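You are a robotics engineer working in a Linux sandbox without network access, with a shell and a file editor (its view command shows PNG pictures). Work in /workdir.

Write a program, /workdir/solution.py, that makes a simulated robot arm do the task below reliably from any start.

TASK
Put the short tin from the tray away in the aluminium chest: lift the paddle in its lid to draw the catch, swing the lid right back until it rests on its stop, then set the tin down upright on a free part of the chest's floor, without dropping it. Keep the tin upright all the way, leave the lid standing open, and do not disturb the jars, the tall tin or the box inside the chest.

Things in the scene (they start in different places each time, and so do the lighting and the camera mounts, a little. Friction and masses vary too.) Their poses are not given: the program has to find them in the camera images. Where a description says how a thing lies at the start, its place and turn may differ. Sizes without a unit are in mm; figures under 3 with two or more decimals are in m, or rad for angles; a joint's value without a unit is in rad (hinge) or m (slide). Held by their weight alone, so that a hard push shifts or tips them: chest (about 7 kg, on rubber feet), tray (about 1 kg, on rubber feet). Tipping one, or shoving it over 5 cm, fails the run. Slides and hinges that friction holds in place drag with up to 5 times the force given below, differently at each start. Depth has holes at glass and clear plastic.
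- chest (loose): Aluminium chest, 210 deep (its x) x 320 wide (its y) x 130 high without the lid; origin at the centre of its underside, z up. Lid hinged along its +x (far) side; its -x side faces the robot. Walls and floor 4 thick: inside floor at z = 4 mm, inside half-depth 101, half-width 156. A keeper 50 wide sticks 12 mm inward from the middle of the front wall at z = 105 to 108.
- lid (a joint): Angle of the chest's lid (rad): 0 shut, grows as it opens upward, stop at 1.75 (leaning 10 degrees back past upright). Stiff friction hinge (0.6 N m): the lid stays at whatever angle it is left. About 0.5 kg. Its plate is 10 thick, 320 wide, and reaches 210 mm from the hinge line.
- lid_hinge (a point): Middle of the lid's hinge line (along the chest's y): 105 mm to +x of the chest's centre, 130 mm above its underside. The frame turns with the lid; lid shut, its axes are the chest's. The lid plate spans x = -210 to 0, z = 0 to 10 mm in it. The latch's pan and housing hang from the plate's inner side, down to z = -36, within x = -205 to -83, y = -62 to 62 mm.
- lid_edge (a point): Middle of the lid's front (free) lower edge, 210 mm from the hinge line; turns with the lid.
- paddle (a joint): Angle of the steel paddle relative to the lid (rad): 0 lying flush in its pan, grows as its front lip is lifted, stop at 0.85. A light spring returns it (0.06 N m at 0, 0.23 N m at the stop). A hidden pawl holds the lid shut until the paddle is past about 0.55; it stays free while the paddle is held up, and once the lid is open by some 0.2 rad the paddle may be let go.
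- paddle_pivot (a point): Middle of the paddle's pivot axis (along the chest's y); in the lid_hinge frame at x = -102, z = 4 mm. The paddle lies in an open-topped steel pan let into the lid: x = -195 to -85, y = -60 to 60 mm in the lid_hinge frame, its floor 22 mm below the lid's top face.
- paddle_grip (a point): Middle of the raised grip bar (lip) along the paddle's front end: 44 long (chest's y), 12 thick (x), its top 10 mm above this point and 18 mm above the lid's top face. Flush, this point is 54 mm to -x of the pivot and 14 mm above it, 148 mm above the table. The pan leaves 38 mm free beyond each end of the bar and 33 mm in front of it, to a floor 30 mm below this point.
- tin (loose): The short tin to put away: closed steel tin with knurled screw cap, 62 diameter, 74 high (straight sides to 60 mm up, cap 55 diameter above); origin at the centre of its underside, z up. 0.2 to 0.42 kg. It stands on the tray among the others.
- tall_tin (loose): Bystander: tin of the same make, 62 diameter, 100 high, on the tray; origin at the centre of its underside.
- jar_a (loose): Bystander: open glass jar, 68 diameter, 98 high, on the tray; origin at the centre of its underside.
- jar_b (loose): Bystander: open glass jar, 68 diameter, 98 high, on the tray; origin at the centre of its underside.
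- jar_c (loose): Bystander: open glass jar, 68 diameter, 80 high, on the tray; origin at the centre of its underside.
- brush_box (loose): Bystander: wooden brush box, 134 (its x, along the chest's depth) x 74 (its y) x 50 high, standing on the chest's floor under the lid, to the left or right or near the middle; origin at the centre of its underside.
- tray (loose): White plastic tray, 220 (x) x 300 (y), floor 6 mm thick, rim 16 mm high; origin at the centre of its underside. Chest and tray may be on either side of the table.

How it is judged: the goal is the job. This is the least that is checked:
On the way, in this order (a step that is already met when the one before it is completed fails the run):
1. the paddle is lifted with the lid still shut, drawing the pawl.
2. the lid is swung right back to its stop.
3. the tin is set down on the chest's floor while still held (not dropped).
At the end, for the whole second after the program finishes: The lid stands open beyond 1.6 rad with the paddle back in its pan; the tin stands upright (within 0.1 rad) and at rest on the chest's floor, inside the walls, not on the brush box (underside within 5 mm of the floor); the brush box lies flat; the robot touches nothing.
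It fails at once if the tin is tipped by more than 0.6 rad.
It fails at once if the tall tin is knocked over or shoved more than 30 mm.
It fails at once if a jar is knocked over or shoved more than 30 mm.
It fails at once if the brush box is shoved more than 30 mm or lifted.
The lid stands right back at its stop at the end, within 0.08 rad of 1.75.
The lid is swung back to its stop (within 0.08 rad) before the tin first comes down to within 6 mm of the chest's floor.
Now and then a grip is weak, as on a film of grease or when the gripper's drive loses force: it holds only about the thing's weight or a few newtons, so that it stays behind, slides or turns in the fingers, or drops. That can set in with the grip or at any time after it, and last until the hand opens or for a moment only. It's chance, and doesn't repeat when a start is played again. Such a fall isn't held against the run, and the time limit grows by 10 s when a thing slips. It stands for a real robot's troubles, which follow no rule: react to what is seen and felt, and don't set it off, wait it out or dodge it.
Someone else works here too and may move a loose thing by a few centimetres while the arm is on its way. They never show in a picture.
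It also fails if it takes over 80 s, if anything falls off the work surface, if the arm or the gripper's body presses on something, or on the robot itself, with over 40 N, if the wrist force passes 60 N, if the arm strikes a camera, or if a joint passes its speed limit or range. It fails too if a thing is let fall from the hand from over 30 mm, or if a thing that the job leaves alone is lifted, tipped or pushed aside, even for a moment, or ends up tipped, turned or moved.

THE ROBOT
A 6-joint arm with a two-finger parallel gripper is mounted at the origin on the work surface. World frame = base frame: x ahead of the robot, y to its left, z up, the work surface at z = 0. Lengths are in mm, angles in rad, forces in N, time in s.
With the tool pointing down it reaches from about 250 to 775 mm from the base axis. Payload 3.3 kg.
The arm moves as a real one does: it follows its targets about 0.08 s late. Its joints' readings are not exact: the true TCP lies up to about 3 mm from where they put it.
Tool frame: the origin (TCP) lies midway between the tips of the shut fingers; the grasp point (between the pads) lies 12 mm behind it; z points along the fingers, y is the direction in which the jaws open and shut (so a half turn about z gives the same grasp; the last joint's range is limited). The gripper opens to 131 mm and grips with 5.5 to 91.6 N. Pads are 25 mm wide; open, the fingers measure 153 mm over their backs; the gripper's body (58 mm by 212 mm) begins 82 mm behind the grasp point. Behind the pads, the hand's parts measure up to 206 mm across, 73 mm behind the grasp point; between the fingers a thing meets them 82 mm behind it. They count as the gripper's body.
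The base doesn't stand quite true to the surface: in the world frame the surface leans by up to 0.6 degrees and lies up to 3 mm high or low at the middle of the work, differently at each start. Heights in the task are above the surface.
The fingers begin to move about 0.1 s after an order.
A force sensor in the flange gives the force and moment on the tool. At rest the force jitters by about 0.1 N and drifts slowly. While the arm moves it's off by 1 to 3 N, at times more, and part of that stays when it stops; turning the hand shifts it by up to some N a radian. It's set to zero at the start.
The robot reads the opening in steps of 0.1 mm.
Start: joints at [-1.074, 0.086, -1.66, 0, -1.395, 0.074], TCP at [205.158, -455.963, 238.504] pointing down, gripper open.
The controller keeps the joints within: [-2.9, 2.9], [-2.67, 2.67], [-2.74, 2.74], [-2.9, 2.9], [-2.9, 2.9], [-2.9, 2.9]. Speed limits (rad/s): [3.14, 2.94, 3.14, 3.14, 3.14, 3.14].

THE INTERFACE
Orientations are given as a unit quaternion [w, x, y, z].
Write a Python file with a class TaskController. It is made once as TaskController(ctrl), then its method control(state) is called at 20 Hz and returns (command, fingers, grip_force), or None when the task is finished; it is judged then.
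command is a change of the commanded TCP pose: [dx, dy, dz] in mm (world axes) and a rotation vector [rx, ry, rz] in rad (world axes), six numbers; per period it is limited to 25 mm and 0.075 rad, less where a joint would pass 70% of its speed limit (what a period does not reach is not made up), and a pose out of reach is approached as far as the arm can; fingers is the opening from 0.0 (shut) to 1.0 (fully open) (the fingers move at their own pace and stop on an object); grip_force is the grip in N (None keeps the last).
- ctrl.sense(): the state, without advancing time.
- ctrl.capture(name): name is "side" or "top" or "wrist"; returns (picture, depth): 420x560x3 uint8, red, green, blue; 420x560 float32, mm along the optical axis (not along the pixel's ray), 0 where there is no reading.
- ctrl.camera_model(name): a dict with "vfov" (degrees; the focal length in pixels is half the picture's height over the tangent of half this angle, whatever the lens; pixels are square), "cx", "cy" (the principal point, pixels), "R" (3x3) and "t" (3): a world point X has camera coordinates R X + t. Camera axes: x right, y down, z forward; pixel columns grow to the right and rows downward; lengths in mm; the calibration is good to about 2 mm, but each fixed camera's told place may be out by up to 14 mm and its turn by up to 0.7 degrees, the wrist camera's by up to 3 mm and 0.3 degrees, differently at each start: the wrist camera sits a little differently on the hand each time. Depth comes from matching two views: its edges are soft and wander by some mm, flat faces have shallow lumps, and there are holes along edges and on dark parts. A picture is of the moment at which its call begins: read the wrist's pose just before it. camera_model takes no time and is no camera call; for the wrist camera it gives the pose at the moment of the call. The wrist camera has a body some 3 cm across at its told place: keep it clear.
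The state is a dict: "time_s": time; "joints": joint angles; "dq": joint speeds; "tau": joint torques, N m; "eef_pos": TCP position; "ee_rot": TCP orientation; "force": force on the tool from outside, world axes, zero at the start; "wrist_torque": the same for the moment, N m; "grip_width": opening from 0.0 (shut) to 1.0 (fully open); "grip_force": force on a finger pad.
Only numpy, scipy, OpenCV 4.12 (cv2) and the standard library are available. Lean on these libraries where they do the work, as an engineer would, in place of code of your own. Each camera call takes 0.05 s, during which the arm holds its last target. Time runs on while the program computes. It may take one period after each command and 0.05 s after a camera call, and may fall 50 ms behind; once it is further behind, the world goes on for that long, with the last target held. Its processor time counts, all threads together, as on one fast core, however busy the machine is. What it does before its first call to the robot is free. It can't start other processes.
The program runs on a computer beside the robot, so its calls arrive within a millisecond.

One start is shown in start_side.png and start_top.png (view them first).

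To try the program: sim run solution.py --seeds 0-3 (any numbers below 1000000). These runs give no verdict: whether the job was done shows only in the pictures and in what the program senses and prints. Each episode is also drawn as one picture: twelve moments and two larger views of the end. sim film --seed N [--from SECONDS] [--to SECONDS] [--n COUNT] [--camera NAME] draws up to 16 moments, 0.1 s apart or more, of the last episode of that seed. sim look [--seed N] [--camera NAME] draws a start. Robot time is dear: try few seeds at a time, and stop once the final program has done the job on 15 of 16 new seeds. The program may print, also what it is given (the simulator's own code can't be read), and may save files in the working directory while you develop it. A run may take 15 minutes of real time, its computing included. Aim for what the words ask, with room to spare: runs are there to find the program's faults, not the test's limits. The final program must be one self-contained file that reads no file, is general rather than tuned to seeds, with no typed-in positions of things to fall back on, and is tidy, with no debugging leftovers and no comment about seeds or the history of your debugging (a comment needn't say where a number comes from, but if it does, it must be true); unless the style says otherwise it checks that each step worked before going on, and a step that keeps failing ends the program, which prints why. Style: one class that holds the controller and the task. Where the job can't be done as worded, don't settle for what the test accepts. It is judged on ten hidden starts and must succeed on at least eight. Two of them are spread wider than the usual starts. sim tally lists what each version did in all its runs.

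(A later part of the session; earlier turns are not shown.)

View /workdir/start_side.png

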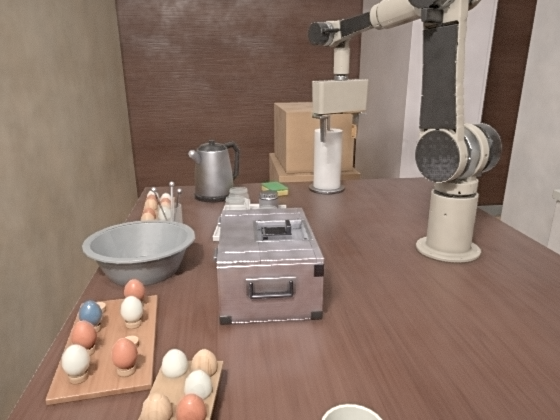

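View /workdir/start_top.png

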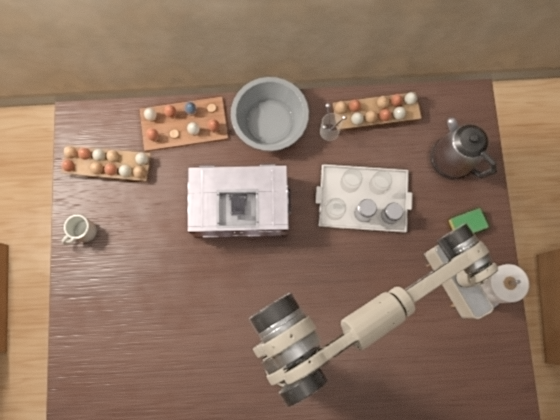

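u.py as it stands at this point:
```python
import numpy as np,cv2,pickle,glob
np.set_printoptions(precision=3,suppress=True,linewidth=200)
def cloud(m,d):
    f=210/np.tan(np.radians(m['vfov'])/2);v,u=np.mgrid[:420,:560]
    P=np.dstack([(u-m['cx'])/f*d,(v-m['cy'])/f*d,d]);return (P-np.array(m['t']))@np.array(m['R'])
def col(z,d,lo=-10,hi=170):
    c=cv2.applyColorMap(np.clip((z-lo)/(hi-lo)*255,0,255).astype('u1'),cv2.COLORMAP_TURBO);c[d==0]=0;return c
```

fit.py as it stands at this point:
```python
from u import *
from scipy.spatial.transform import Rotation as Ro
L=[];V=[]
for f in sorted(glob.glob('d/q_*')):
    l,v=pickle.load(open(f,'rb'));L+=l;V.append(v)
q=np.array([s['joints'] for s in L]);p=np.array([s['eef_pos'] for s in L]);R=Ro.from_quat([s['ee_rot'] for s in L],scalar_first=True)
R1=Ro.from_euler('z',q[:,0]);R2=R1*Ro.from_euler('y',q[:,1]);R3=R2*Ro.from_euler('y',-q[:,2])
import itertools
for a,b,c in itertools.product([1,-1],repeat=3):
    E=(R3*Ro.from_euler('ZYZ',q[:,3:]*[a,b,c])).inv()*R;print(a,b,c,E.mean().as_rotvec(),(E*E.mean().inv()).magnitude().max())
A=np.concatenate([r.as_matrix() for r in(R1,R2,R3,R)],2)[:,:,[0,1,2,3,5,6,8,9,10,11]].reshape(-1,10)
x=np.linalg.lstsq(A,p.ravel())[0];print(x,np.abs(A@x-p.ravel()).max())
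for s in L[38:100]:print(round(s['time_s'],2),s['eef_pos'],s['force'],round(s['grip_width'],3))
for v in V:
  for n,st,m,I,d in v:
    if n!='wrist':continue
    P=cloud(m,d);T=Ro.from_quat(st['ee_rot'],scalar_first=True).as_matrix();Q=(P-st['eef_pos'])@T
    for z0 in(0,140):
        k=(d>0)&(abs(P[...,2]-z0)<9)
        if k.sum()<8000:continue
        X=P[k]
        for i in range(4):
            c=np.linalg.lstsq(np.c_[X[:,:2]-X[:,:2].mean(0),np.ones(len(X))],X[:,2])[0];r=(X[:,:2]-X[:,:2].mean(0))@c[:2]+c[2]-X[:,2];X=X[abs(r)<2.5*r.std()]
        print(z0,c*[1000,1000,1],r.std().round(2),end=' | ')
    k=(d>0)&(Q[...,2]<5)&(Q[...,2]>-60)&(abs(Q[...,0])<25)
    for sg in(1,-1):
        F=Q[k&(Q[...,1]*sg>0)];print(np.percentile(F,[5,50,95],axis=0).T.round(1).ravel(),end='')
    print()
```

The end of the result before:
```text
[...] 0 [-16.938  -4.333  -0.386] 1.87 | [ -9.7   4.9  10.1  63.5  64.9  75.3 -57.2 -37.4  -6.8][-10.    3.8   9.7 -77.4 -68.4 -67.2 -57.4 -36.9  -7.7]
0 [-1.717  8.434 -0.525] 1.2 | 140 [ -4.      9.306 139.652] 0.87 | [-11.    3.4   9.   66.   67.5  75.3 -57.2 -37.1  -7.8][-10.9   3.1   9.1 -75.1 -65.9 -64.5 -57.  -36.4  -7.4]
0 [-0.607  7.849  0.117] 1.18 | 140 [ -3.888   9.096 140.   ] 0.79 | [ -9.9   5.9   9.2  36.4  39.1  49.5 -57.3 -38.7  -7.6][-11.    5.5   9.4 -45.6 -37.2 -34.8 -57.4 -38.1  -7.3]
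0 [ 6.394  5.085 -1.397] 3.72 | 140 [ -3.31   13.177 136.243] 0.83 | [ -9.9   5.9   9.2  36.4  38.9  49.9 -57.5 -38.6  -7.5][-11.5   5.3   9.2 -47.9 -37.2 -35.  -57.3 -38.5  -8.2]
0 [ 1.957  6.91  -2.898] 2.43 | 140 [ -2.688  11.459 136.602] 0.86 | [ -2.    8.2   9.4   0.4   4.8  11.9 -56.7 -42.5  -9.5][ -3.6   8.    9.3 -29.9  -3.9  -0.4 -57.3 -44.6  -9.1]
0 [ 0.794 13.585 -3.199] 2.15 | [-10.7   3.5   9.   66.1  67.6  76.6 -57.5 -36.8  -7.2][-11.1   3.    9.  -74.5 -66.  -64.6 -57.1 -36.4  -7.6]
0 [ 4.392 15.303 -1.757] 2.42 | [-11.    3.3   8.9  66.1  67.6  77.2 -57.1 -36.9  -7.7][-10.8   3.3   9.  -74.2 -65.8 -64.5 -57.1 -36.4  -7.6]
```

```bash
cd /workdir; cat > fit2.py <<'E'
exec(open('fit.py').read().split('import itertools')[0])
R4=R3*Ro.from_euler('z',q[:,3]);R5=R4*Ro.from_euler('y',-q[:,4])
A=np.concatenate([r.as_matrix() for r in(R1,R2,R3,R4,R5)],2)[:,:,[0,1,2,3,5,6,8,9,10,12,14]].reshape(-1,11)
x=np.linalg.lstsq(A,p.ravel())[0];print(x,np.abs(A@x-p.ravel()).max())
out=[]
for v in V:
  for n,st,m,I,d in [w for w in v if w[0]=='wrist'][:3]:
    P=cloud(m,d);T=Ro.from_quat(st['ee_rot'],scalar_first=True).as_matrix()
    a=np.arctan2(T[1,0],T[0,0]);Q=P@Ro.from_euler('z',a).as_matrix()
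    k=(d>0)&(abs(P[...,2]-139)<6);n_,Lb,S,_=cv2.connectedComponentsWithStats(k.astype('u1'));k=Lb==1+S[1:,4].argmax()
    X=Q[k];cy=np.percentile(X[:,1],[1,99]).mean();zt=np.median(X[:,2])
    print('lid',np.percentile(X[abs(X[:,1]-cy)<30,0],[.1,99.9]),np.percentile(X[:,1],[.1,99.9]),zt)
    k=(d>0)&(abs(Q[...,1]-cy)<80)&(Q[...,0]>X[:,0].min()+10)&(Q[...,0]<X[:,0].min()+160)
    X=Q[k&(Q[...,2]<zt-11)];print(' pan',np.percentile(X[:,0],[.2,99.8]),np.percentile(X[:,1],[.2,99.8]),np.median(X[:,2]))
    X=Q[k&(Q[...,2]>zt+12)&(Q[...,2]<zt+25)];print(' bar',np.percentile(X[:,0],[1,99]),np.percentile(X[:,1],[1,99]),X.mean(0),np.percentile(X[:,2],80))
    X=Q[k&(abs(Q[...,1]-cy)<12)];im=np.zeros((300,800,3),'u1');x0=X[:,0].min()
    for x_,_,z in X: cv2.circle(im,(int((x_-x0)*5),int((165-z)*5)),1,(255,255,255))
    out.append(im)
cv2.imwrite('m.png',np.hstack([np.vstack(out[:3]),np.vstack(out[3:])]))
E
python3 fit2.py
```

View /workdir/m.png

```text
[ -0.    13.48 278.99   0.   391.76  -0.   472.2    0.   -50.44  -0.   348.3 ] 5.684341886080801e-13
lid [407.43  617.197] [-512.901 -193.913] 138.06341624341513
 pan [419.898 531.887] [-414.614 -292.102] 116.75722968227447
 bar [454.88  467.095] [-373.393 -332.618] [ 461.537 -352.356  155.313] 156.9401450850491
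lid [406.018 617.157] [-514.807 -193.238] 138.48172560393868
 pan [419.622 532.14 ] [-415.014 -292.66 ] 117.16600685430363
 bar [420.099 467.113] [-383.61  -279.098] [ 460.372 -352.73   155.986] 157.40611468646088
lid [405.8   617.935] [-513.616 -194.258] 137.1576368803818
 pan [429.377 535.12 ] [-416.047 -293.634] 115.65012962799698
 bar [416.796 468.597] [-397.745 -280.034] [ 457.897 -353.151  153.71 ] 155.15980841081242
lid [313.324 522.917] [213.509 532.952] 139.59332555105703
 pan [326.239 436.887] [311.66  434.082] 118.08237950002832
 bar [361.983 372.779] [353.958 392.017] [367.897 373.63  156.582] 158.03677033303896
lid [312.336 524.673] [211.199 533.988] 139.95301425522325
 pan [327.383 438.054] [311.267 433.905] 118.43303056836764
 bar [328.919 374.421] [305.684 441.071] [367.508 373.444 156.899] 158.27837980427043
lid [313.67  522.538] [213.323 532.072] 136.21234770833726
 pan [334.16  442.644] [310.954 432.98 ] 114.63548441706592
 bar [326.803 376.14 ] [311.826 440.496] [365.016 372.884 152.981] 154.47481141839455
```

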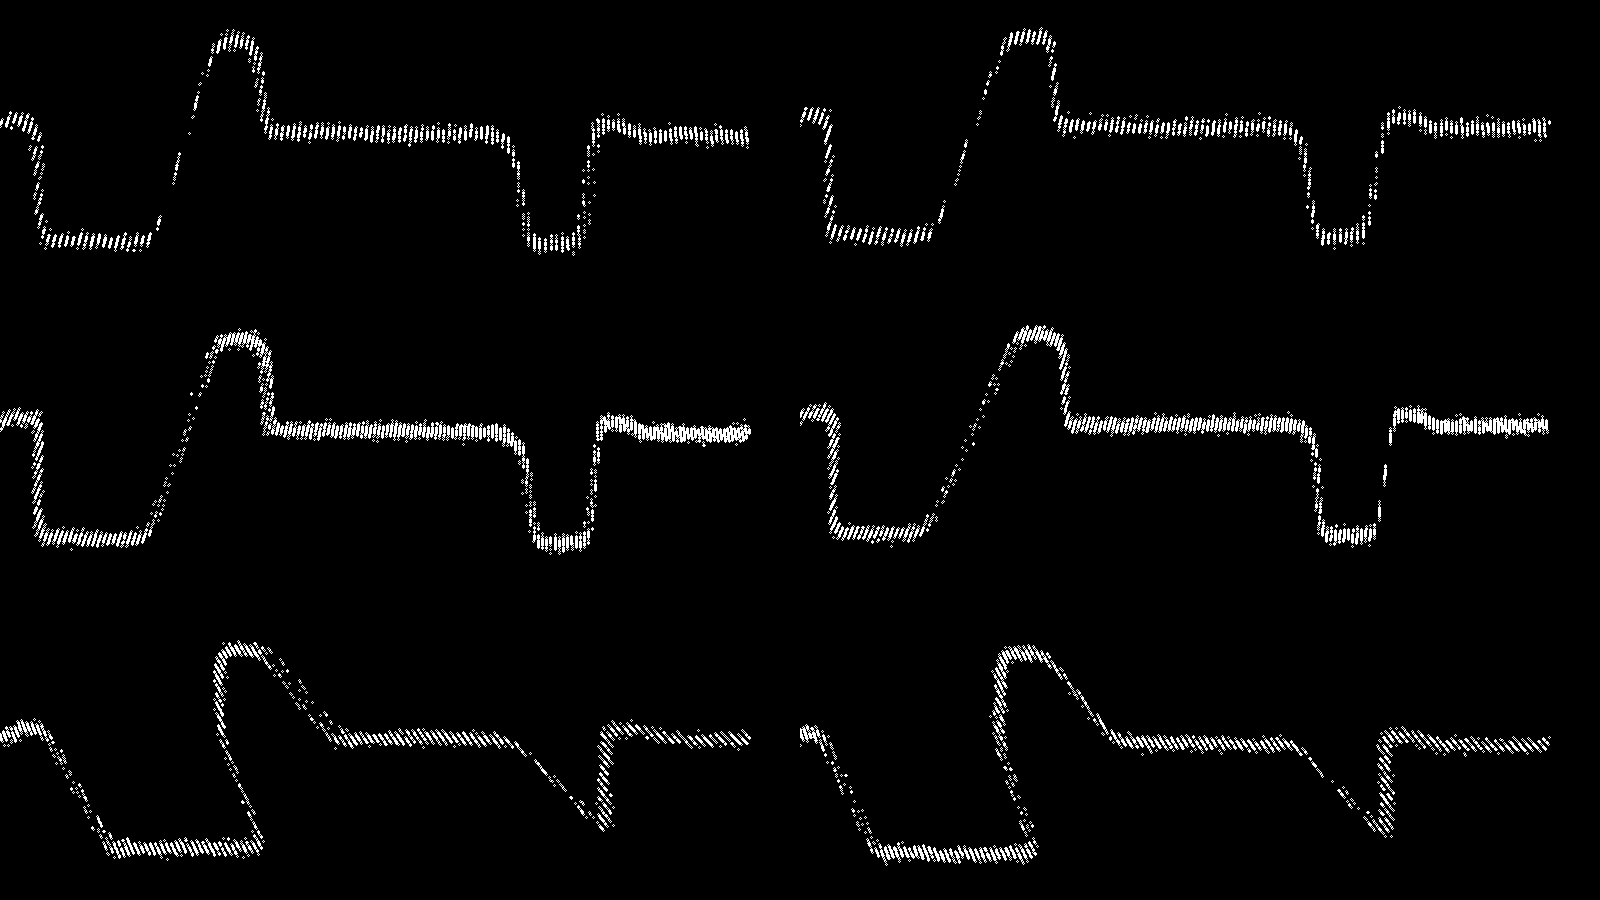

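```bash
cd /workdir; cat > reach.py <<'E'
from u import *
from scipy.spatial.transform import Rotation as Ro
import itertools
CH=(((0,0,1),(0,13.48,278.99)),((0,1,0),(0,0,391.76)),((0,-1,0),(0,0,472.2)),((0,0,1),(0,-50.44,0)),((0,-1,0),(0,0,348.3)),((0,0,1),(0,0,0)))
def fk(q):
    R=np.eye(3);p=np.zeros(3);A=[];O=[]
    for a,(ax,l) in zip(q,CH):
        A.append(R@ax);O.append(p);R=R@cv2.Rodrigues(np.array(ax)*float(a))[0];p=p+R@l
    A=np.array(A);return p,R@np.diag([-1,-1,1]),np.c_[np.cross(A,p-np.array(O)),A].T
def hand(y,t):return Ro.from_euler('ZYX',[y,-t,np.pi]).as_matrix()
for cx,cy,yaw in itertools.product((470,560,650),(-330,-150,150,330),(-.4,0,.4)):
    q=np.array([-1.074,.086,-1.66,0,-1.395,.074]);Q=[];C=Ro.from_euler('z',yaw).as_matrix();e=0
    s=-85*np.sign((C.T@[cx,cy,0])[1])
    for x,y,z,t in[(-215,0,185,.4),(-150,0,8,.55),(-121,0,44,.55),(-80,0,100,0),(-100,0,150,.1),(-215,0,185,.4),(-240,s,130,.7),(-175,s,75,.7),(-120,s,135,.7),(25,s,175,.7),(-150,0,220,.7),(-220,0,100,0),(-135,-s*1.15,90,0),(-135,-s*1.15,-78,0)]:
        P=np.array([cx,cy,0])+C@[105+x,y,130+z];R=hand(yaw,t)
        for n in list(range(25,0,-1))+[1,1]:
            p,r,J=fk(q);q=q+np.linalg.solve(J,np.r_[P-p,cv2.Rodrigues(R@r.T)[0].ravel()]/n);Q.append(q)
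    Q=np.array(Q);print(cx,cy,yaw,Q.min(0)[2:].round(2),Q.max(0)[2:].round(2))
E
python3 reach.py
```

```text
470 -330 -0.4 [-2.41 -0.   -1.42 -0.42] [-1.38  0.24 -0.53  0.06]
470 -330 0 [-2.25 -0.   -1.42 -1.24] [-1.35  0.68 -0.82  0.04]
470 -330 0.4 [-2.   -0.   -1.47 -1.78] [-1.23  0.74 -1.09  0.02]
470 -150 -0.4 [-2.52 -0.28 -1.4  -0.03] [-1.62  0.03 -0.59  0.49]
470 -150 0 [-2.53 -0.   -1.39 -0.66] [-1.63  0.37 -0.67  0.04]
470 -150 0.4 [-2.35 -0.   -1.41 -1.49] [-1.57  0.71 -0.9   0.02]
470 150 -0.4 [-2.5  -0.76 -1.44  0.08] [-1.57  0.02 -0.89  1.74]
470 150 0 [-2.59 -0.54 -1.41  0.01] [-1.63  0.05 -0.68  1.02]
470 150 0.4 [-2.56 -0.39 -1.41 -0.22] [-1.62  0.12 -0.58  0.64]
470 330 -0.4 [-2.23 -0.76 -1.49  0.08] [-1.23  0.01 -1.04  1.96]
470 330 0 [-2.39 -0.79 -1.46  0.05] [-1.35  0.04 -0.78  1.49]
470 330 0.4 [-2.44 -0.44 -1.44 -0.05] [-1.38  0.08 -0.54  0.76]
560 -330 -0.4 [-2.27 -0.15 -1.49 -0.23] [-1.1   0.12 -0.45  0.21]
560 -330 0 [-2.13 -0.   -1.49 -1.05] [-1.09  0.64 -0.74  0.04]
560 -330 0.4 [-1.89 -0.   -1.53 -1.64] [-0.94  0.76 -1.04  0.02]
560 -150 -0.4 [-2.41 -0.34 -1.43  0.07] [-1.36  0.02 -0.51  0.57]
560 -150 0 [-2.38 -0.   -1.43 -0.54] [-1.36  0.31 -0.55  0.05]
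560 -150 0.4 [-2.21 -0.   -1.42 -1.33] [-1.31  0.71 -0.85  0.03]
560 150 -0.4 [-2.35 -0.81 -1.42  0.08] [-1.31  0.01 -0.81  1.56]
560 150 0 [-2.44 -0.49 -1.43  0.04] [-1.36  0.04 -0.56  0.87]
560 150 0.4 [-2.41 -0.19 -1.43 -0.25] [-1.36  0.13 -0.51  0.28]
560 330 -0.4 [-2.16 -0.8  -1.53  0.09] [-0.94  0.01 -0.99  1.82]
560 330 0 [-2.27 -0.79 -1.49  0.07] [-1.09  0.03 -0.71  1.32]
560 330 0.4 [-2.28 -0.31 -1.49 -0.01] [-1.1   0.07 -0.45  0.52]
650 -330 -0.4 [-2.1  -0.25 -1.63 -0.16] [-0.71  0.03 -0.43  0.35]
650 -330 0 [-2.   -0.   -1.62 -0.9 ] [-0.73  0.58 -0.65  0.05]
650 -330 0.4 [-1.74 -0.   -1.71 -1.51] [-0.48  0.75 -1.02  0.03]
650 -150 -0.4 [-2.26 -0.36 -1.52  0.08] [-1.03  0.02 -0.44  0.6 ]
650 -150 0 [-2.22 -0.   -1.52 -0.44] [-1.03  0.26 -0.47  0.06]
650 -150 0.4 [-2.04 -0.   -1.52 -1.23] [-0.98  0.7  -0.82  0.04]
650 150 -0.4 [-2.19 -0.82 -1.52  0.09] [-0.98  0.01 -0.78  1.46]
650 150 0 [-2.27 -0.42 -1.52  0.07] [-1.03  0.04 -0.46  0.73]
650 150 0.4 [-2.23 -0.03 -1.52 -0.31] [-1.03  0.18 -0.45  0.05]
650 330 -0.4 [-2.09 -0.82 -1.71  0.1 ] [-0.48  0.01 -0.97  1.69]
650 330 0 [-2.12 -0.75 -1.62  0.08] [-0.73  0.03 -0.61  1.19]
650 330 0.4 [-2.08 -0.18 -1.63  0.01] [-0.71  0.07 -0.43  0.34]
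```

```bash
cd /workdir; cat > solution.py <<'E'
"""Open the latched chest and put the short tin from the tray away in it.

The hand pinches the ends of the paddle's grip bar, lifts the paddle and pulls the lid ajar
by it. It then pushes the lid back to its stop from underneath, and carries the tin in.

Units are mm, rad, N and s. The chest's frame used here has the chest's axes and its origin
in the middle of the hinge line. Methods that move the robot are generators which yield one
command per control period.
"""
import cv2
import numpy as np
from scipy import ndimage
from scipy.optimize import least_squares
from scipy.spatial import cKDTree
from scipy.spatial.transform import Rotation

UP = np.array([0.0, 0.0, 1.0])
PERIOD = 0.05
TRIES = 4

# Arm: each joint's axis and the link that follows it.
CHAIN = (((0, 0, 1), (0, 13.5, 279.0)), ((0, 1, 0), (0, 0, 391.8)), ((0, -1, 0), (0, 0, 472.2)),
         ((0, 0, 1), (0, -50.4, 0)), ((0, -1, 0), (0, 0, 348.3)), ((0, 0, 1), (0, 0, 0)))
JOINT_SPEED = 1.7
MAX_OPENING = 131.0
PAD_SETBACK = 12.0                  # from the TCP back to the grasp point
FINGER_HALF_WIDTH = 12.0
FINGER_THICKNESS = 11.0

# Chest; the paddle's points are in the lid's frame.
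CHEST_DEPTH, CHEST_HALF_WIDTH, CHEST_HEIGHT, WALL = 210.0, 160.0, 130.0, 4.0
LID_THICKNESS = 10.0
LID_STOP = 1.75
HOUSING_DEPTH = 36.0
PADDLE_PIVOT = np.array([-102.0, 0.0, 4.0])
PADDLE_ARM = np.array([-54.0, 0.0, 14.0])
PADDLE_STOP = 0.85
BAR_LENGTH = 44.0

# Tin.
TIN_DIAMETER, TIN_HEIGHT, CAP_DIAMETER = 62.0, 74.0, 55.0

# Plan. A tilt leans the fingers away from the robot.
PADDLE_TILT = 0.55
PADDLE_OPENING = 72.0
LID_AJAR = 0.55                     # how far the lid is pulled by the paddle
LID_PUSHABLE = 0.4                  # from here on the fingers fit under the lid's edge
PUSH_TILT = 0.7
PUSH_SIDE = 90.0                    # sideways offset that clears the latch's housing
PUSH_OVERLAP = 25.0                 # how far the fingertips reach past the lid's edge
TIN_OPENING = 80.0
TIN_GRIP = 48.0                     # TCP above the tin's underside: the hand stays above the walls
SURVEY_HEIGHT = 280.0               # the gripper's body clears the open lid
CARRY_HEIGHT = 215.0                # the tin clears the chest's walls
FRONT_LANE = -190.0                 # chest-frame x at which the hand can turn clear of the lid
PLACE_X = -130.0


class TaskController:
    def __init__(self, ctrl):
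        self.ctrl = ctrl
        self.state = ctrl.sense()
        self.pos, self.rot = self.tcp()         # commanded pose
        self.opening, self.squeeze = MAX_OPENING, 20.0
        self.hinge = self.yaw = self.lid = self.tray = None
        self.task = self.run()

    def control(self, state):
        self.state = state
        try:
            return next(self.task, None)
        except RuntimeError as reason:
            self.report(f"giving up: {reason}")
            return None

    def run(self):
        self.survey_table()
        yield from self.unlatch_lid()
        yield from self.swing_lid_back()
        yield from self.stow_tin()
        self.report("done")

    def report(self, text):
        print(f"{self.state['time_s']:5.1f} s  {text}")

    # ------------------------------------------------------------------ opening the chest

    def unlatch_lid(self):
        """Draw the catch and leave the lid far enough ajar to get the fingers under it."""
        yield from self.inspect_lid()
        for _ in range(TRIES):
            if (yield from self.grip_paddle()):
                yield from self.pull_paddle()
            yield from self.set_fingers(PADDLE_OPENING, 20)
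            yield from self.move(self.pos - 60 * self.rot[:, 2])
            yield from self.inspect_lid()
            if self.lid > LID_PUSHABLE:
                return
        raise RuntimeError("the lid does not come up by its paddle")

    def grip_paddle(self):
        """Pinch the grip bar by its ends, lightly enough for it to pivot between the pads."""
        bar = self.on_lid(PADDLE_PIVOT + PADDLE_ARM, self.lid)
        rot = self.hand(self.yaw, max(PADDLE_TILT - self.lid, 0))
        along = rot[:, 2]
        self.opening = PADDLE_OPENING
        yield from self.move(bar - 35 * along, rot)
        yield from self.settle()
        seen = self.find_bar(self.look(), bar)
        if seen is None or np.linalg.norm(seen - bar) > 7:
            self.report("the paddle is not where it was")
            return False
        if not (yield from self.move(seen + PAD_SETBACK * along, speed=80, stop=self.bump(10))):
            self.report("bumped into something on the way to the paddle")
            return False
        yield from self.settle()
        self.rest_force = self.force()
        yield from self.set_fingers(0, 20)
        if abs(self.width() - BAR_LENGTH) > 5:
            self.report("missed the paddle")
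            return False
        return True

    def pull_paddle(self):
        """Lift the paddle to its stop, then the lid by the paddle."""
        pivot = self.on_lid(PADDLE_PIVOT, self.lid)
        held = yield from self.crank(pivot, PADDLE_STOP, 1.5, turn_hand=False)
        if held:
            yield from self.set_fingers(0, 80)
            held = yield from self.crank(self.hinge, LID_AJAR - self.lid, 2.5, turn_hand=True)
        if not held:
            self.report("the paddle slipped or jammed")

    def crank(self, centre, angle, duration, turn_hand):
        """Carry the held bar about an axis parallel to the hinge, yielding to off-path force."""
        axis = self.chest_axes()[:, 1]
        shares = np.diff(self.ease(np.linspace(0, 1, round(duration / PERIOD) + 1)))
        for share in shares:
            force = self.force() - self.rest_force
            if self.width() < BAR_LENGTH - 8 or np.linalg.norm(force) > 45:
                return False
            turn = Rotation.from_rotvec(axis * angle * share).as_matrix()
            arm = turn @ (self.pos - PAD_SETBACK * self.rot[:, 2] - centre)
            tangent = np.cross(axis, arm) / np.linalg.norm(arm)
            give = np.clip(0.015 * (force - (force @ tangent) * tangent), -0.4, 0.4)
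            rot = turn @ self.rot if turn_hand else self.rot
            yield self.command(centre + arm + give + PAD_SETBACK * rot[:, 2], rot)
        return True

    def swing_lid_back(self):
        for _ in range(TRIES):
            yield from self.push_lid()
            yield from self.inspect_lid()
            if self.lid > LID_STOP - 0.04:
                return
        raise RuntimeError("the lid does not go back to its stop")

    def push_lid(self):
        """Get the shut fingers under the lid's edge and push until the stop is felt."""
        rot = self.hand(self.yaw, PUSH_TILT)
        axes = self.chest_axes()
        angle = self.lid - 0.1
        start = self.push_point(angle)
        before = start - 55 * axes[:, 0]
        self.opening, self.squeeze = 0, 40
        yield from self.move(before + 50 * UP, rot)
        for point in (before, start):
            if not (yield from self.move(point, speed=150, stop=self.bump(12))):
                self.report("bumped into something on the way under the lid")
                yield from self.move(before + 10 * UP)
                return
        yield from self.settle()
        rest, rate, drag = self.force(), 0.0, []
        while angle < LID_STOP + 0.08:
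            push = (rest - self.force()) @ axes @ self.pitch(angle)[:, 2]
            if push > 32 or (len(drag) > 6 and push > np.median(drag) + 3.5):
                break
            if angle > LID_STOP - 0.12:
                drag.append(push)
            rate = min(rate + 0.05, np.clip(2.5 * (LID_STOP - 0.08 - angle), 0.06, 0.55))
            angle += rate * PERIOD
            yield self.command(self.push_point(angle), rot)
        self.lid = min(angle, LID_STOP)
        yield from self.move(self.pos - 60 * axes[:, 0])

    def push_point(self, angle):
        """TCP at which the fingers' upper side touches the lid when it stands at this angle."""
        axes, rot = self.chest_axes(), self.hand(self.yaw, PUSH_TILT)
        side = -np.copysign(PUSH_SIDE, self.hinge @ axes[:, 1])
        edge = self.on_lid((-CHEST_DEPTH, side, 0), angle)
        # The edge rides on the fingers until the lid is the steeper; then their tips push.
        inward = axes @ self.pitch(max(angle, np.pi / 2 - PUSH_TILT))[:, 0]
        return edge + PUSH_OVERLAP * inward - FINGER_HALF_WIDTH * rot[:, 0]

    def inspect_lid(self):
        """Measure the chest's pose and the lid's angle from where the whole lid is in view."""
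        for attempt in range(TRIES):
            x, z, tilt = (-215, 185, 0.4) if self.lid < 1.0 else (-170, 215, PUSH_TILT)
            yield from self.move(self.on_chest((x - 25 * attempt, 0, z + 15 * attempt)),
                                 self.hand(self.yaw, tilt))
            yield from self.settle()
            if self.fit_lid(self.look()):
                self.report(f"lid at {self.lid:.3f} rad, hinge at {self.hinge.round(1)}")
                return
        raise RuntimeError("the lid cannot be made out")

    # ------------------------------------------------------------------ moving the tin

    def stow_tin(self):
        tin = yield from self.search_tin([self.tray])
        for _ in range(TRIES + 1):
            placed = (yield from self.pick_tin(tin)) and (yield from self.place_tin())
            last = self.pos
            yield from self.set_fingers(min(TIN_OPENING, self.width() + 14), 20)
            yield from self.move(self.at_height(last, SURVEY_HEIGHT))
            middle = self.on_chest((-CHEST_DEPTH / 2, 0, 0))
            tin = yield from self.search_tin([last, middle, self.tray])
            if placed and self.on_chest_floor(tin):
                return
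        raise RuntimeError("the tin could not be set down in the chest")

    def search_tin(self, places):
        """Look down on each place in turn; returns the middle of the tin's underside."""
        for place in places:
            tin = self.find_tin((yield from self.look_down_on(place)))
            if tin is not None:
                self.report(f"tin at {tin.round(1)}")
                return tin
        raise RuntimeError("the short tin is not seen standing upright anywhere")

    def look_down_on(self, place):
        rot = self.hand(self.yaw)
        self.opening = MAX_OPENING
        yield from self.travel(self.at_height(place - 80 * rot[:, 0], SURVEY_HEIGHT), rot)
        yield from self.settle()
        return self.look()

    def pick_tin(self, tin):
        """Grip the tin between its neighbours and raise it to the carrying height."""
        view = yield from self.look_down_on(tin)
        tin = self.find_tin(view)
        if tin is None:
            return False
        rot = self.hand(self.choose_grip_yaw(view, tin))
        self.opening = TIN_OPENING
        yield from self.move(self.at_height(tin, SURVEY_HEIGHT), rot)
        yield from self.move(tin + 120 * UP)
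        yield from self.settle()
        seen = self.find_tin(self.look())
        if seen is None or np.linalg.norm(seen - tin) > 7:
            self.report("the tin is not where it was")
            return False
        grip = seen + TIN_GRIP * UP
        if not (yield from self.move(grip, speed=80, stop=self.bump(5))):
            self.report("bumped into something on the way to the tin")
            return False
        yield from self.settle()
        yield from self.set_fingers(0, 20)
        if abs(self.width() - TIN_DIAMETER) > 3:
            self.report("missed the tin")
            return False
        yield from self.set_fingers(0, 60)
        yield from self.move(grip + 10 * UP)
        yield from self.settle()
        if self.tin_is_seated():
            if (yield from self.move(self.at_height(grip, CARRY_HEIGHT), speed=220,
                                     stop=lambda: self.width() < TIN_DIAMETER - 3)):
                return True
        self.report("the tin slips in the fingers")
        if not self.tin_lost():
            yield from self.lower_tin(grip)
        return False

    def place_tin(self):
        """Carry the tin over the chest, find free floor there and lower the tin onto it."""
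        lookout = self.at_height(self.on_chest((-CHEST_DEPTH - 15, 0, 0)), CARRY_HEIGHT + 15)
        held = yield from self.travel(lookout, self.hand(self.yaw), stop=self.tin_lost)
        if held:
            spot = (yield from self.find_free_floor()) + TIN_GRIP * UP
            held = yield from self.move(self.at_height(spot, CARRY_HEIGHT), stop=self.tin_lost)
        if held and (yield from self.lower_tin(spot)):
            return True
        self.report("the tin was lost or did not reach the floor")
        return False

    def lower_tin(self, goal):
        """Lower the tin until it is felt to stand; goal is the TCP expected then."""
        hanging = self.force()[2]
        yield from self.move(goal + 20 * UP, speed=200,
                             stop=lambda: self.tin_lost() or self.force()[2] > hanging + 10)
        yield from self.settle()
        hanging = min(self.force()[2], hanging + 3)
        while self.pos[2] > goal[2] - 10 and not self.tin_lost():
            if self.force()[2] > hanging + 5:
                return self.pos[2] < goal[2] + 30
            yield self.command(self.pos - 0.8 * UP, self.rot)
        return False

    def tin_lost(self):
        return self.width() < CAP_DIAMETER - 8

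    def on_chest_floor(self, tin):
        x, y, z = self.in_chest(tin)
        return -CHEST_DEPTH < x < 0 and abs(y) < CHEST_HALF_WIDTH and abs(z + CHEST_HEIGHT - WALL) < 10

    def choose_grip_yaw(self, view, tin):
        """The hand's yaw that leaves the most room around the fingers, the body and the camera."""
        # Glass gives no depth, so a spot is free only where the camera sees past it.
        spots = tin + np.mgrid[-90:91:2, -90:91:2, 0:1].reshape(3, -1).T
        taken = np.linalg.norm(spots - tin, axis=1) > TIN_DIAMETER / 2 + 6
        for height in (15, 45, 72):
            taken &= ~self.sees_past(view, spots + height * UP)
        walls = np.abs(self.wall_distance(self.in_chest(spots)) - WALL / 2) < WALL / 2
        neighbours = cKDTree(spots[taken | walls])
        lift = view["points"][..., 2] - tin[2]
        tall = cKDTree(view["points"][view["valid"] & (lift > TIN_GRIP + 90)][::5, :2])

        back = TIN_OPENING / 2 + FINGER_THICKNESS
        fingers = np.array([(x * FINGER_HALF_WIDTH, side * y, 0) for x in (-1, 0, 1)
                            for side in (-1, 1) for y in (TIN_OPENING / 2, back)])
        body = np.array([(x, y, 0) for x in (-29, 29) for y in np.linspace(-106, 106, 9)]
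                        + [(88, -12, 0), (88, 20, 0)])
        bearing = np.arctan2(tin[1], tin[0])
        options = []
        for yaw in self.yaw + np.arange(-1.7, 1.71, 0.05):
            if abs(yaw - bearing) > 2.5:
                continue
            rot = self.hand(yaw)
            outline = tin + body @ rot.T
            x, y, _ = self.in_chest(outline).T
            room = min(neighbours.query(tin + fingers @ rot.T)[0].min(),
                       tall.query(outline[:, :2], distance_upper_bound=30)[0].min(),
                       np.maximum(-HOUSING_DEPTH - x, np.abs(y) - CHEST_HALF_WIDTH - 5).min(), 25)
            options.append((room - 2 * abs(yaw - self.yaw), room, yaw))
        _, room, yaw = max(options)
        if room < 1:
            raise RuntimeError("there is no room for the hand around the tin")
        self.report(f"gripping at yaw {yaw:.2f} with {room:.0f} mm to spare")
        return yaw

    def find_free_floor(self):
        """Measure the open chest again; returns the middle of the wider gap beside the box."""
        for _ in range(TRIES):
            yield from self.settle()
            view = self.look()
            points = view["points"][view["valid"]]
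            local = self.in_chest(points)
            walls = local[(np.abs(local[:, 2] + 35) < 25) & (np.abs(self.wall_distance(local)) < 50)]
            fit = self.fit_outline(walls[::12], self.wall_distance)
            if fit is None:
                continue
            self.hinge, self.yaw = self.on_chest(fit[0]), self.yaw + fit[1]
            local = self.in_chest(view["points"][self.level(view)])
            local = local[self.wall_distance(local) < -5]
            height = local[:, 2] + CHEST_HEIGHT - WALL
            floor, box = local[np.abs(height) < 10], local[np.abs(height - 50) < 10]
            if min(len(floor), len(box)) < 500:
                continue
            low, high = np.percentile(box[:, 1], (0.5, 99.5)) + (-3, 3)
            inner = CHEST_HALF_WIDTH - WALL
            gap = max((-inner, low), (high, inner), key=np.ptp)
            if np.ptp(gap) > TIN_DIAMETER + 2 * FINGER_THICKNESS + 14:
                self.report(f"free floor {np.ptp(gap):.0f} mm wide, hinge at {self.hinge.round(1)}")
                return self.on_chest((PLACE_X, np.mean(gap), np.median(floor[:, 2])))
        raise RuntimeError("no free floor is seen in the chest")

    # ------------------------------------------------------------------ perception

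    def look(self, camera="wrist"):
        """Take a picture with a world point per pixel; "valid" leaves out holes and the hand."""
        self.state = self.ctrl.sense()
        model = self.ctrl.camera_model(camera)
        picture, depth = self.ctrl.capture(camera)
        depth = cv2.medianBlur(depth, 3)
        rot = np.asarray(model["R"])
        eye = -rot.T @ model["t"]
        focal = depth.shape[0] / 2 / np.tan(np.radians(model["vfov"]) / 2)
        centre = np.array([model["cx"], model["cy"]])
        v, u = np.indices(depth.shape)
        rays = np.dstack([(u - centre[0]) / focal, (v - centre[1]) / focal, np.ones(depth.shape)]) @ rot
        points = eye + rays * depth[..., None]
        tcp, tool = self.tcp()
        x, y, z = np.moveaxis((points - tcp) @ tool, 2, 0)
        fingers = (np.abs(x) < 20) & (z < 8) & (np.abs(np.abs(y) - self.width() / 2 - 7) < 13)
        body = (np.abs(x) < 60) & (z < -55) & (np.abs(y) < 115)
        hand = cv2.dilate(((fingers | body) & (depth > 0)).astype(np.uint8), np.ones((11, 11)))
        return dict(picture=picture, depth=depth, points=points, valid=(depth > 0) & (hand == 0),
                    rays=rays, eye=eye, rot=rot, focal=focal, centre=centre)

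    def survey_table(self):
        """Find the chest and the tray roughly, from the top camera."""
        view = self.look("top")
        points, valid = view["points"], view["valid"]
        origin, normal = self.fit_plane(points[valid & (np.abs(points[..., 2]) < 40)][::20], UP)
        height = (points - origin) @ normal
        options = []
        for blob in self.blobs(valid & (np.abs(height - CHEST_HEIGHT) < 35), 1500):
            centre, size, turn = cv2.minAreaRect(points[blob][:, :2].astype(np.float32))
            misfit = np.abs(np.sort(size) - (CHEST_DEPTH, 2 * CHEST_HALF_WIDTH)).sum()
            options.append((misfit, centre, np.radians((turn + 45) % 90 - 45)))
        if not options or min(options)[0] > 120:
            raise RuntimeError("the chest is not seen")
        _, centre, self.yaw = min(options)
        self.hinge = np.append(centre, CHEST_HEIGHT) + self.chest_axes()[:, 0] * CHEST_DEPTH / 2
        self.lid = 0.0

        # The tray is the low patch within reach that is whitest against its surroundings.
        ground = view["eye"] - view["rays"] * (view["eye"][2] / view["rays"][..., 2:])
        white = view["picture"].min(axis=2).astype(np.float32)
        low = valid & (np.abs(height) < 25)
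        white[valid & ~low] = np.median(white[low])
        span = round(200 * view["focal"] / view["eye"][2])
        score = cv2.blur(white, (span, span)) - cv2.blur(white, (3 * span, 3 * span))
        reach = np.linalg.norm(ground, axis=2)
        score[(ground[..., 0] < 300) | (reach > 800)] = -np.inf
        self.tray = ground[np.unravel_index(score.argmax(), score.shape)]

    def fit_lid(self, view):
        """Update the hinge, yaw and lid angle from the lid's visible face and its outline."""
        points, valid = view["points"], view["valid"]
        local = self.in_chest(points[valid][::5])
        radius = np.hypot(local[:, 0], local[:, 2])
        plate = local[(np.abs(np.abs(local[:, 1]) - 105) < 35) & (np.abs(radius - 125) < 70)
                      & (local[:, 2] > -5) & (local[:, 0] < 0.3 * local[:, 2] + 15)]
        if len(plate) < 200:
            return False
        angles = np.arange(0, LID_STOP + 0.1, 0.03)
        near = np.abs(plate[:, [0, 2]] @ [np.sin(angles), np.cos(angles)] - LID_THICKNESS / 2) < 15
        best = near.sum(axis=0).argmax()
        guess = self.chest_axes() @ self.pitch(angles[best])
        origin, normal = self.fit_plane(self.on_chest(plate[near[:, best]]), guess[:, 2])
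        across = guess[:, 1] - (guess[:, 1] @ normal) * normal
        across /= np.linalg.norm(across)
        axes = np.column_stack([np.cross(across, normal), across, normal])
        origin = self.hinge + ((origin - self.hinge) @ normal) * normal
        local = (points - origin) @ axes
        face = max(self.blobs(valid & (np.abs(local[..., 2]) < 6), 5000), key=np.sum, default=None)
        if face is None:
            return False
        face = ndimage.binary_fill_holes(face)
        rim = local[face & ~ndimage.binary_erosion(face, border_value=1)]
        fit = self.fit_outline(rim[rim[:, 0] < -40], self.lid_edge_distance)
        if fit is None:
            return False
        sees_top = (view["eye"] - origin) @ normal > 0
        self.hinge = origin + axes @ fit[0] - sees_top * LID_THICKNESS * normal
        axes = axes @ Rotation.from_euler("z", fit[1]).as_matrix()
        self.yaw = np.arctan2(-axes[0, 1], axes[1, 1])
        self.lid = np.arctan2(-axes[2, 0], axes[2, 2])
        return True

    def find_bar(self, view, expected):
        """The middle of the paddle's grip bar, from its top face, or None."""
        axes = self.chest_axes() @ self.pitch(self.lid)
        local = (view["points"][view["valid"]] - expected) @ axes
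        local = local[(np.abs(local - (0, 0, 10)) < (25, 35, 10)).all(axis=1)]
        if len(local) < 150:
            return None
        top = np.percentile(local[:, 2], 80)
        x, y, _ = np.percentile(local[local[:, 2] > top - 3], (3, 97), axis=0).mean(axis=0)
        return expected + axes @ (x, y, top - 10)

    def find_tin(self, view):
        """The middle of the short tin's underside, from its level round cap, or None."""
        points = view["points"]
        cap_height = self.hinge[2] - CHEST_HEIGHT + WALL + TIN_HEIGHT
        options = []
        for blob in self.blobs(self.level(view) & (np.abs(points[..., 2] - cap_height) < 15), 400):
            middle = np.median(points[blob], axis=0)
            near = points[view["valid"] & (np.abs(points[..., 2] - middle[2]) < 3.5)]
            cap = near[np.linalg.norm(near - middle, axis=1) < CAP_DIAMETER * 0.7]
            hull = cv2.convexHull(cap[:, :2].astype(np.float32))
            if hull is None or len(hull) < 5:
                continue
            centre, size, _ = cv2.fitEllipse(hull)
            options.append((np.abs(np.array(size) - CAP_DIAMETER).max(), *centre, middle[2] - TIN_HEIGHT))
        return np.array(min(options)[1:]) if options and min(options)[0] < 9 else None

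    def tin_is_seated(self):
        """Whether the tin's cap is still seen as deep in the hand as it was gripped."""
        points = self.look()["points"]
        offset = points - self.tcp()[0]
        cap = offset[np.hypot(offset[..., 0], offset[..., 1]) < 18][:, 2]
        return len(cap) > 200 and abs(np.median(cap) - TIN_HEIGHT + TIN_GRIP) < 4

    @staticmethod
    def sees_past(view, spots):
        """For each world point, whether the camera has a depth reading beyond it."""
        local = (spots - view["eye"]) @ view["rot"].T
        u, v = (local[:, :2] / local[:, 2:] * view["focal"] + view["centre"]).T
        return ndimage.map_coordinates(view["depth"], [v, u], order=0) > local[:, 2]

    @staticmethod
    def level(view):
        """Mask of the pixels on level faces."""
        height = view["points"][..., 2].astype(np.float32)
        return view["valid"] & (cv2.morphologyEx(height, cv2.MORPH_GRADIENT, np.ones((5, 5))) < 4)

    @staticmethod
    def blobs(mask, least):
        """Masks of the connected patches with more than this many pixels."""
        mask = cv2.morphologyEx(mask.astype(np.uint8), cv2.MORPH_OPEN, np.ones((3, 3)))
        count, labels, stats, _ = cv2.connectedComponentsWithStats(mask, connectivity=4)
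        return [labels == i for i in range(1, count) if stats[i, cv2.CC_STAT_AREA] > least]

    @staticmethod
    def fit_plane(points, facing):
        """A point and the normal of the plane through most of the points."""
        for _ in range(5):
            origin = points.mean(axis=0)
            normal = np.linalg.eigh(np.cov(points.T))[1][:, 0]
            error = np.abs((points - origin) @ normal)
            points = points[error <= 3.5 * np.median(error)]
        return origin, normal * np.sign(normal @ facing)

    @staticmethod
    def fit_outline(points, distance):
        """The shift and turn about z that lay an outline on the points, or None if none does."""
        def misfit(pose):
            return distance((points - (*pose[:2], 0)) @ Rotation.from_euler("z", pose[2]).as_matrix())

        if len(points) < 100:
            return None
        pose = np.zeros(3)
        for scale in (25, 6, 1.5):
            pose = least_squares(misfit, pose, loss="cauchy", f_scale=scale, x_scale=(10, 10, 0.1),
                                 ftol=1e-4).x
        if np.mean(np.abs(misfit(pose)) < 4) < 0.6:
            return None
        return np.append(pose[:2], 0), pose[2]

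    # ------------------------------------------------------------------ geometry

    @staticmethod
    def lid_edge_distance(local):
        """How far lid-frame points lie outside the lid's three free edges."""
        return np.maximum(-local[:, 0] - CHEST_DEPTH, np.abs(local[:, 1]) - CHEST_HALF_WIDTH)

    @staticmethod
    def wall_distance(local):
        """How far chest-frame points lie outside the walls' inner faces."""
        return WALL + np.maximum(np.abs(local[:, 0] + CHEST_DEPTH / 2) - CHEST_DEPTH / 2,
                                 np.abs(local[:, 1]) - CHEST_HALF_WIDTH)

    @staticmethod
    def hand(yaw, tilt=0.0):
        """Tool axes pointing down, with the camera on the side that yaw points to."""
        return Rotation.from_euler("ZYX", (yaw, -tilt, np.pi)).as_matrix()

    @staticmethod
    def pitch(angle):
        return Rotation.from_euler("y", angle).as_matrix()

    @staticmethod
    def at_height(point, height):
        return np.array([point[0], point[1], height])

    def chest_axes(self):
        return Rotation.from_euler("z", self.yaw).as_matrix()

    def on_chest(self, local):
        return self.hinge + np.asarray(local) @ self.chest_axes().T

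    def in_chest(self, points):
        return (points - self.hinge) @ self.chest_axes()

    def on_lid(self, local, angle):
        return self.on_chest(self.pitch(angle) @ local)

    # ------------------------------------------------------------------ motion and sensing

    def tcp(self):
        rot = Rotation.from_quat(self.state["ee_rot"], scalar_first=True)
        return np.array(self.state["eef_pos"]), rot.as_matrix()

    def force(self):
        return np.array(self.state["force"])

    def width(self):
        return self.state["grip_width"] * MAX_OPENING

    def bump(self, limit):
        """A test for the force having changed by more than the limit from what it is now."""
        rest = self.force()
        return lambda: np.linalg.norm(self.force() - rest) > limit

    def jacobian(self):
        rot, tip, axes, origins = np.eye(3), np.zeros(3), [], []
        for angle, (axis, link) in zip(self.state["joints"], CHAIN):
            axes.append(rot @ axis)
            origins.append(tip)
            rot = rot @ Rotation.from_rotvec(np.multiply(axis, angle)).as_matrix()
            tip = tip + rot @ link
        return np.hstack([np.cross(axes, tip - np.array(origins)), axes]).T

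    def command(self, pos, rot):
        """The command for one period that takes the commanded pose to the given one."""
        change = np.append(pos - self.pos, Rotation.from_matrix(rot @ self.rot.T).as_rotvec())
        self.pos, self.rot = pos, rot
        return change, self.opening / MAX_OPENING, self.squeeze

    @staticmethod
    def ease(phase):
        return phase * phase * (3 - 2 * phase)

    def move(self, goal, rot=None, speed=380, stop=None):
        """Move in a straight line at up to this speed; returns False if stop() cut it short."""
        start, start_rot = self.pos, self.rot
        shift = goal - start
        turn = np.zeros(3) if rot is None else Rotation.from_matrix(rot @ start_rot.T).as_rotvec()
        length, angle = np.linalg.norm(shift), np.linalg.norm(turn)
        duration = max(1.5 * length / speed, np.sqrt(length / 200), 1.2 * angle, np.sqrt(angle), PERIOD)
        phase = 0.0
        while phase < 1:
            if stop and stop():
                return False
            sweep = np.abs(np.linalg.solve(self.jacobian(), np.append(shift, turn))).max()
            ahead = min(phase + PERIOD / duration, 1)
            excess = sweep * (self.ease(ahead) - self.ease(phase)) / (JOINT_SPEED * PERIOD)
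            phase = ahead if excess <= 1 else phase + (ahead - phase) / excess
            share = self.ease(phase)
            yield self.command(start + share * shift,
                               Rotation.from_rotvec(share * turn).as_matrix() @ start_rot)
        return True

    def travel(self, goal, rot, stop=None):
        """Like move, but going round the front of the open lid."""
        start, end = self.in_chest(self.pos), self.in_chest(goal)
        legs = [(goal, rot)]
        if abs(start[1] - end[1]) > CHEST_HALF_WIDTH:
            for local, held_rot in ((end, rot), (start, self.rot)):
                if local[0] > FRONT_LANE + 40:
                    legs.insert(0, (self.on_chest((FRONT_LANE, local[1], local[2])), held_rot))
        for point, leg_rot in legs:
            if not (yield from self.move(point, leg_rot, stop=stop)):
                return False
        return True

    def settle(self):
        """Wait for the arm to come to rest on its target."""
        for tick in range(12):
            yield self.command(self.pos, self.rot)
            still = np.abs(self.state["dq"]).max() < 0.02
            if tick >= 3 and still and np.linalg.norm(self.tcp()[0] - self.pos) < 1:
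                return

    def set_fingers(self, opening, squeeze):
        """Order an opening and a grip force, and wait until the fingers have stopped."""
        self.opening, self.squeeze = opening, squeeze
        widths = []
        while len(widths) < 6 or (np.ptp(widths[-3:]) > 0.25 and len(widths) < 40):
            yield self.command(self.pos, self.rot)
            widths.append(self.width())
E
cat > suffix.py <<'E'

import pickle, sys
_Base = TaskController
class TaskController(_Base):
    def __init__(s, c):
        s.L=[]; s.V=[]; _Base.__init__(s,c); s.tag='%d'%(abs(c.camera_model('top')['t'][0])*1000)
    def look(s,camera='wrist'):
        v=_Base.look(s,camera); s.V.append((camera,s.state,s.ctrl.camera_model(camera),v['picture'],v['depth'],(s.hinge,s.yaw,s.lid))); return v
    def control(s, st):
        try: r=_Base.control(s,st)
        except Exception:
            import traceback; print(traceback.format_exc()); r=None
        g=s.task; n=[]
        while g is not None and hasattr(g,'gi_code'): n.append(g.gi_code.co_name); g=g.gi_yieldfrom
        s.L.append((st,s.pos,s.yaw,'/'.join(n[2:])))
        if r is None:
            print('log',s.tag); pickle.dump((s.L,s.V),open('d/r_%s.pk'%s.tag,'wb'))
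        return r
E
cat > dev.sh <<'E'
cat solution.py suffix.py $2 > dev.py; sim run dev.py --seeds $1
E
cat > show.py <<'E'
from u import *
import sys
from scipy.spatial.transform import Rotation as Ro
L,V=pickle.load(open(f'd/r_{sys.argv[1]}.pk','rb'))
if len(sys.argv)>2:
    for st,p,y,n in [l for l in L if float(sys.argv[2])<=l[0]['time_s']<=float(sys.argv[3])][::int(sys.argv[4])]:
        C=Ro.from_euler('z',y).as_matrix()
        print('%.2f'%st['time_s'],st['eef_pos'].round(1),'e',((p-st['eef_pos'])@C).round(1),'F',(st['force']@C).round(1),'w %.1f g %.0f'%(st['grip_width']*131,st['grip_force']),n)
else:
    r=[]
    for n,st,m,I,d,_ in V:
        I=I[...,::-1].copy();cv2.putText(I,'%.1f'%st['time_s'],(5,25),0,.8,(0,255,255),2);r.append(np.hstack([I,col(cloud(m,d)[...,2],d,-10,250)])[:310])
    if len(r)%2:r.append(r[0]*0)
    cv2.imwrite('m.png',cv2.resize(np.vstack([np.hstack(r[i:i+2]) for i in range(0,len(r),2)]),None,fx=.75,fy=.75,interpolation=cv2.INTER_AREA))
E
sh dev.sh 1
```

```text
seed 1: ran (40.8 s, 0.05 s of it while the program computed)
  peaks (forces smoothed over 0.04 s; joint_speed as a share of its limit): {'wrist_N': 14.48, 'joint_speed': 0.44}
  printed:
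      2.0 s  lid at 0.008 rad, hinge at [ 689.1 -184.6  126. ]
     11.9 s  lid at 0.523 rad, hinge at [ 687.9 -184.3  126.9]
     21.4 s  lid at 1.758 rad, hinge at [ 689.  -184.   126.3]
     23.9 s  tin at [540.9  55.9   2.7]
     25.1 s  gripping at yaw 0.15 with 25 mm to spare
     33.2 s  free floor 170 mm wide, hinge at [ 687.2 -186.1  126.3]
     39.4 s  tin at [ 578.6 -283.3    2.6]
     39.4 s  done
    log 50470
seed 1 drawn, picture: /workdir/pics/film_6_1.png
1 run
```

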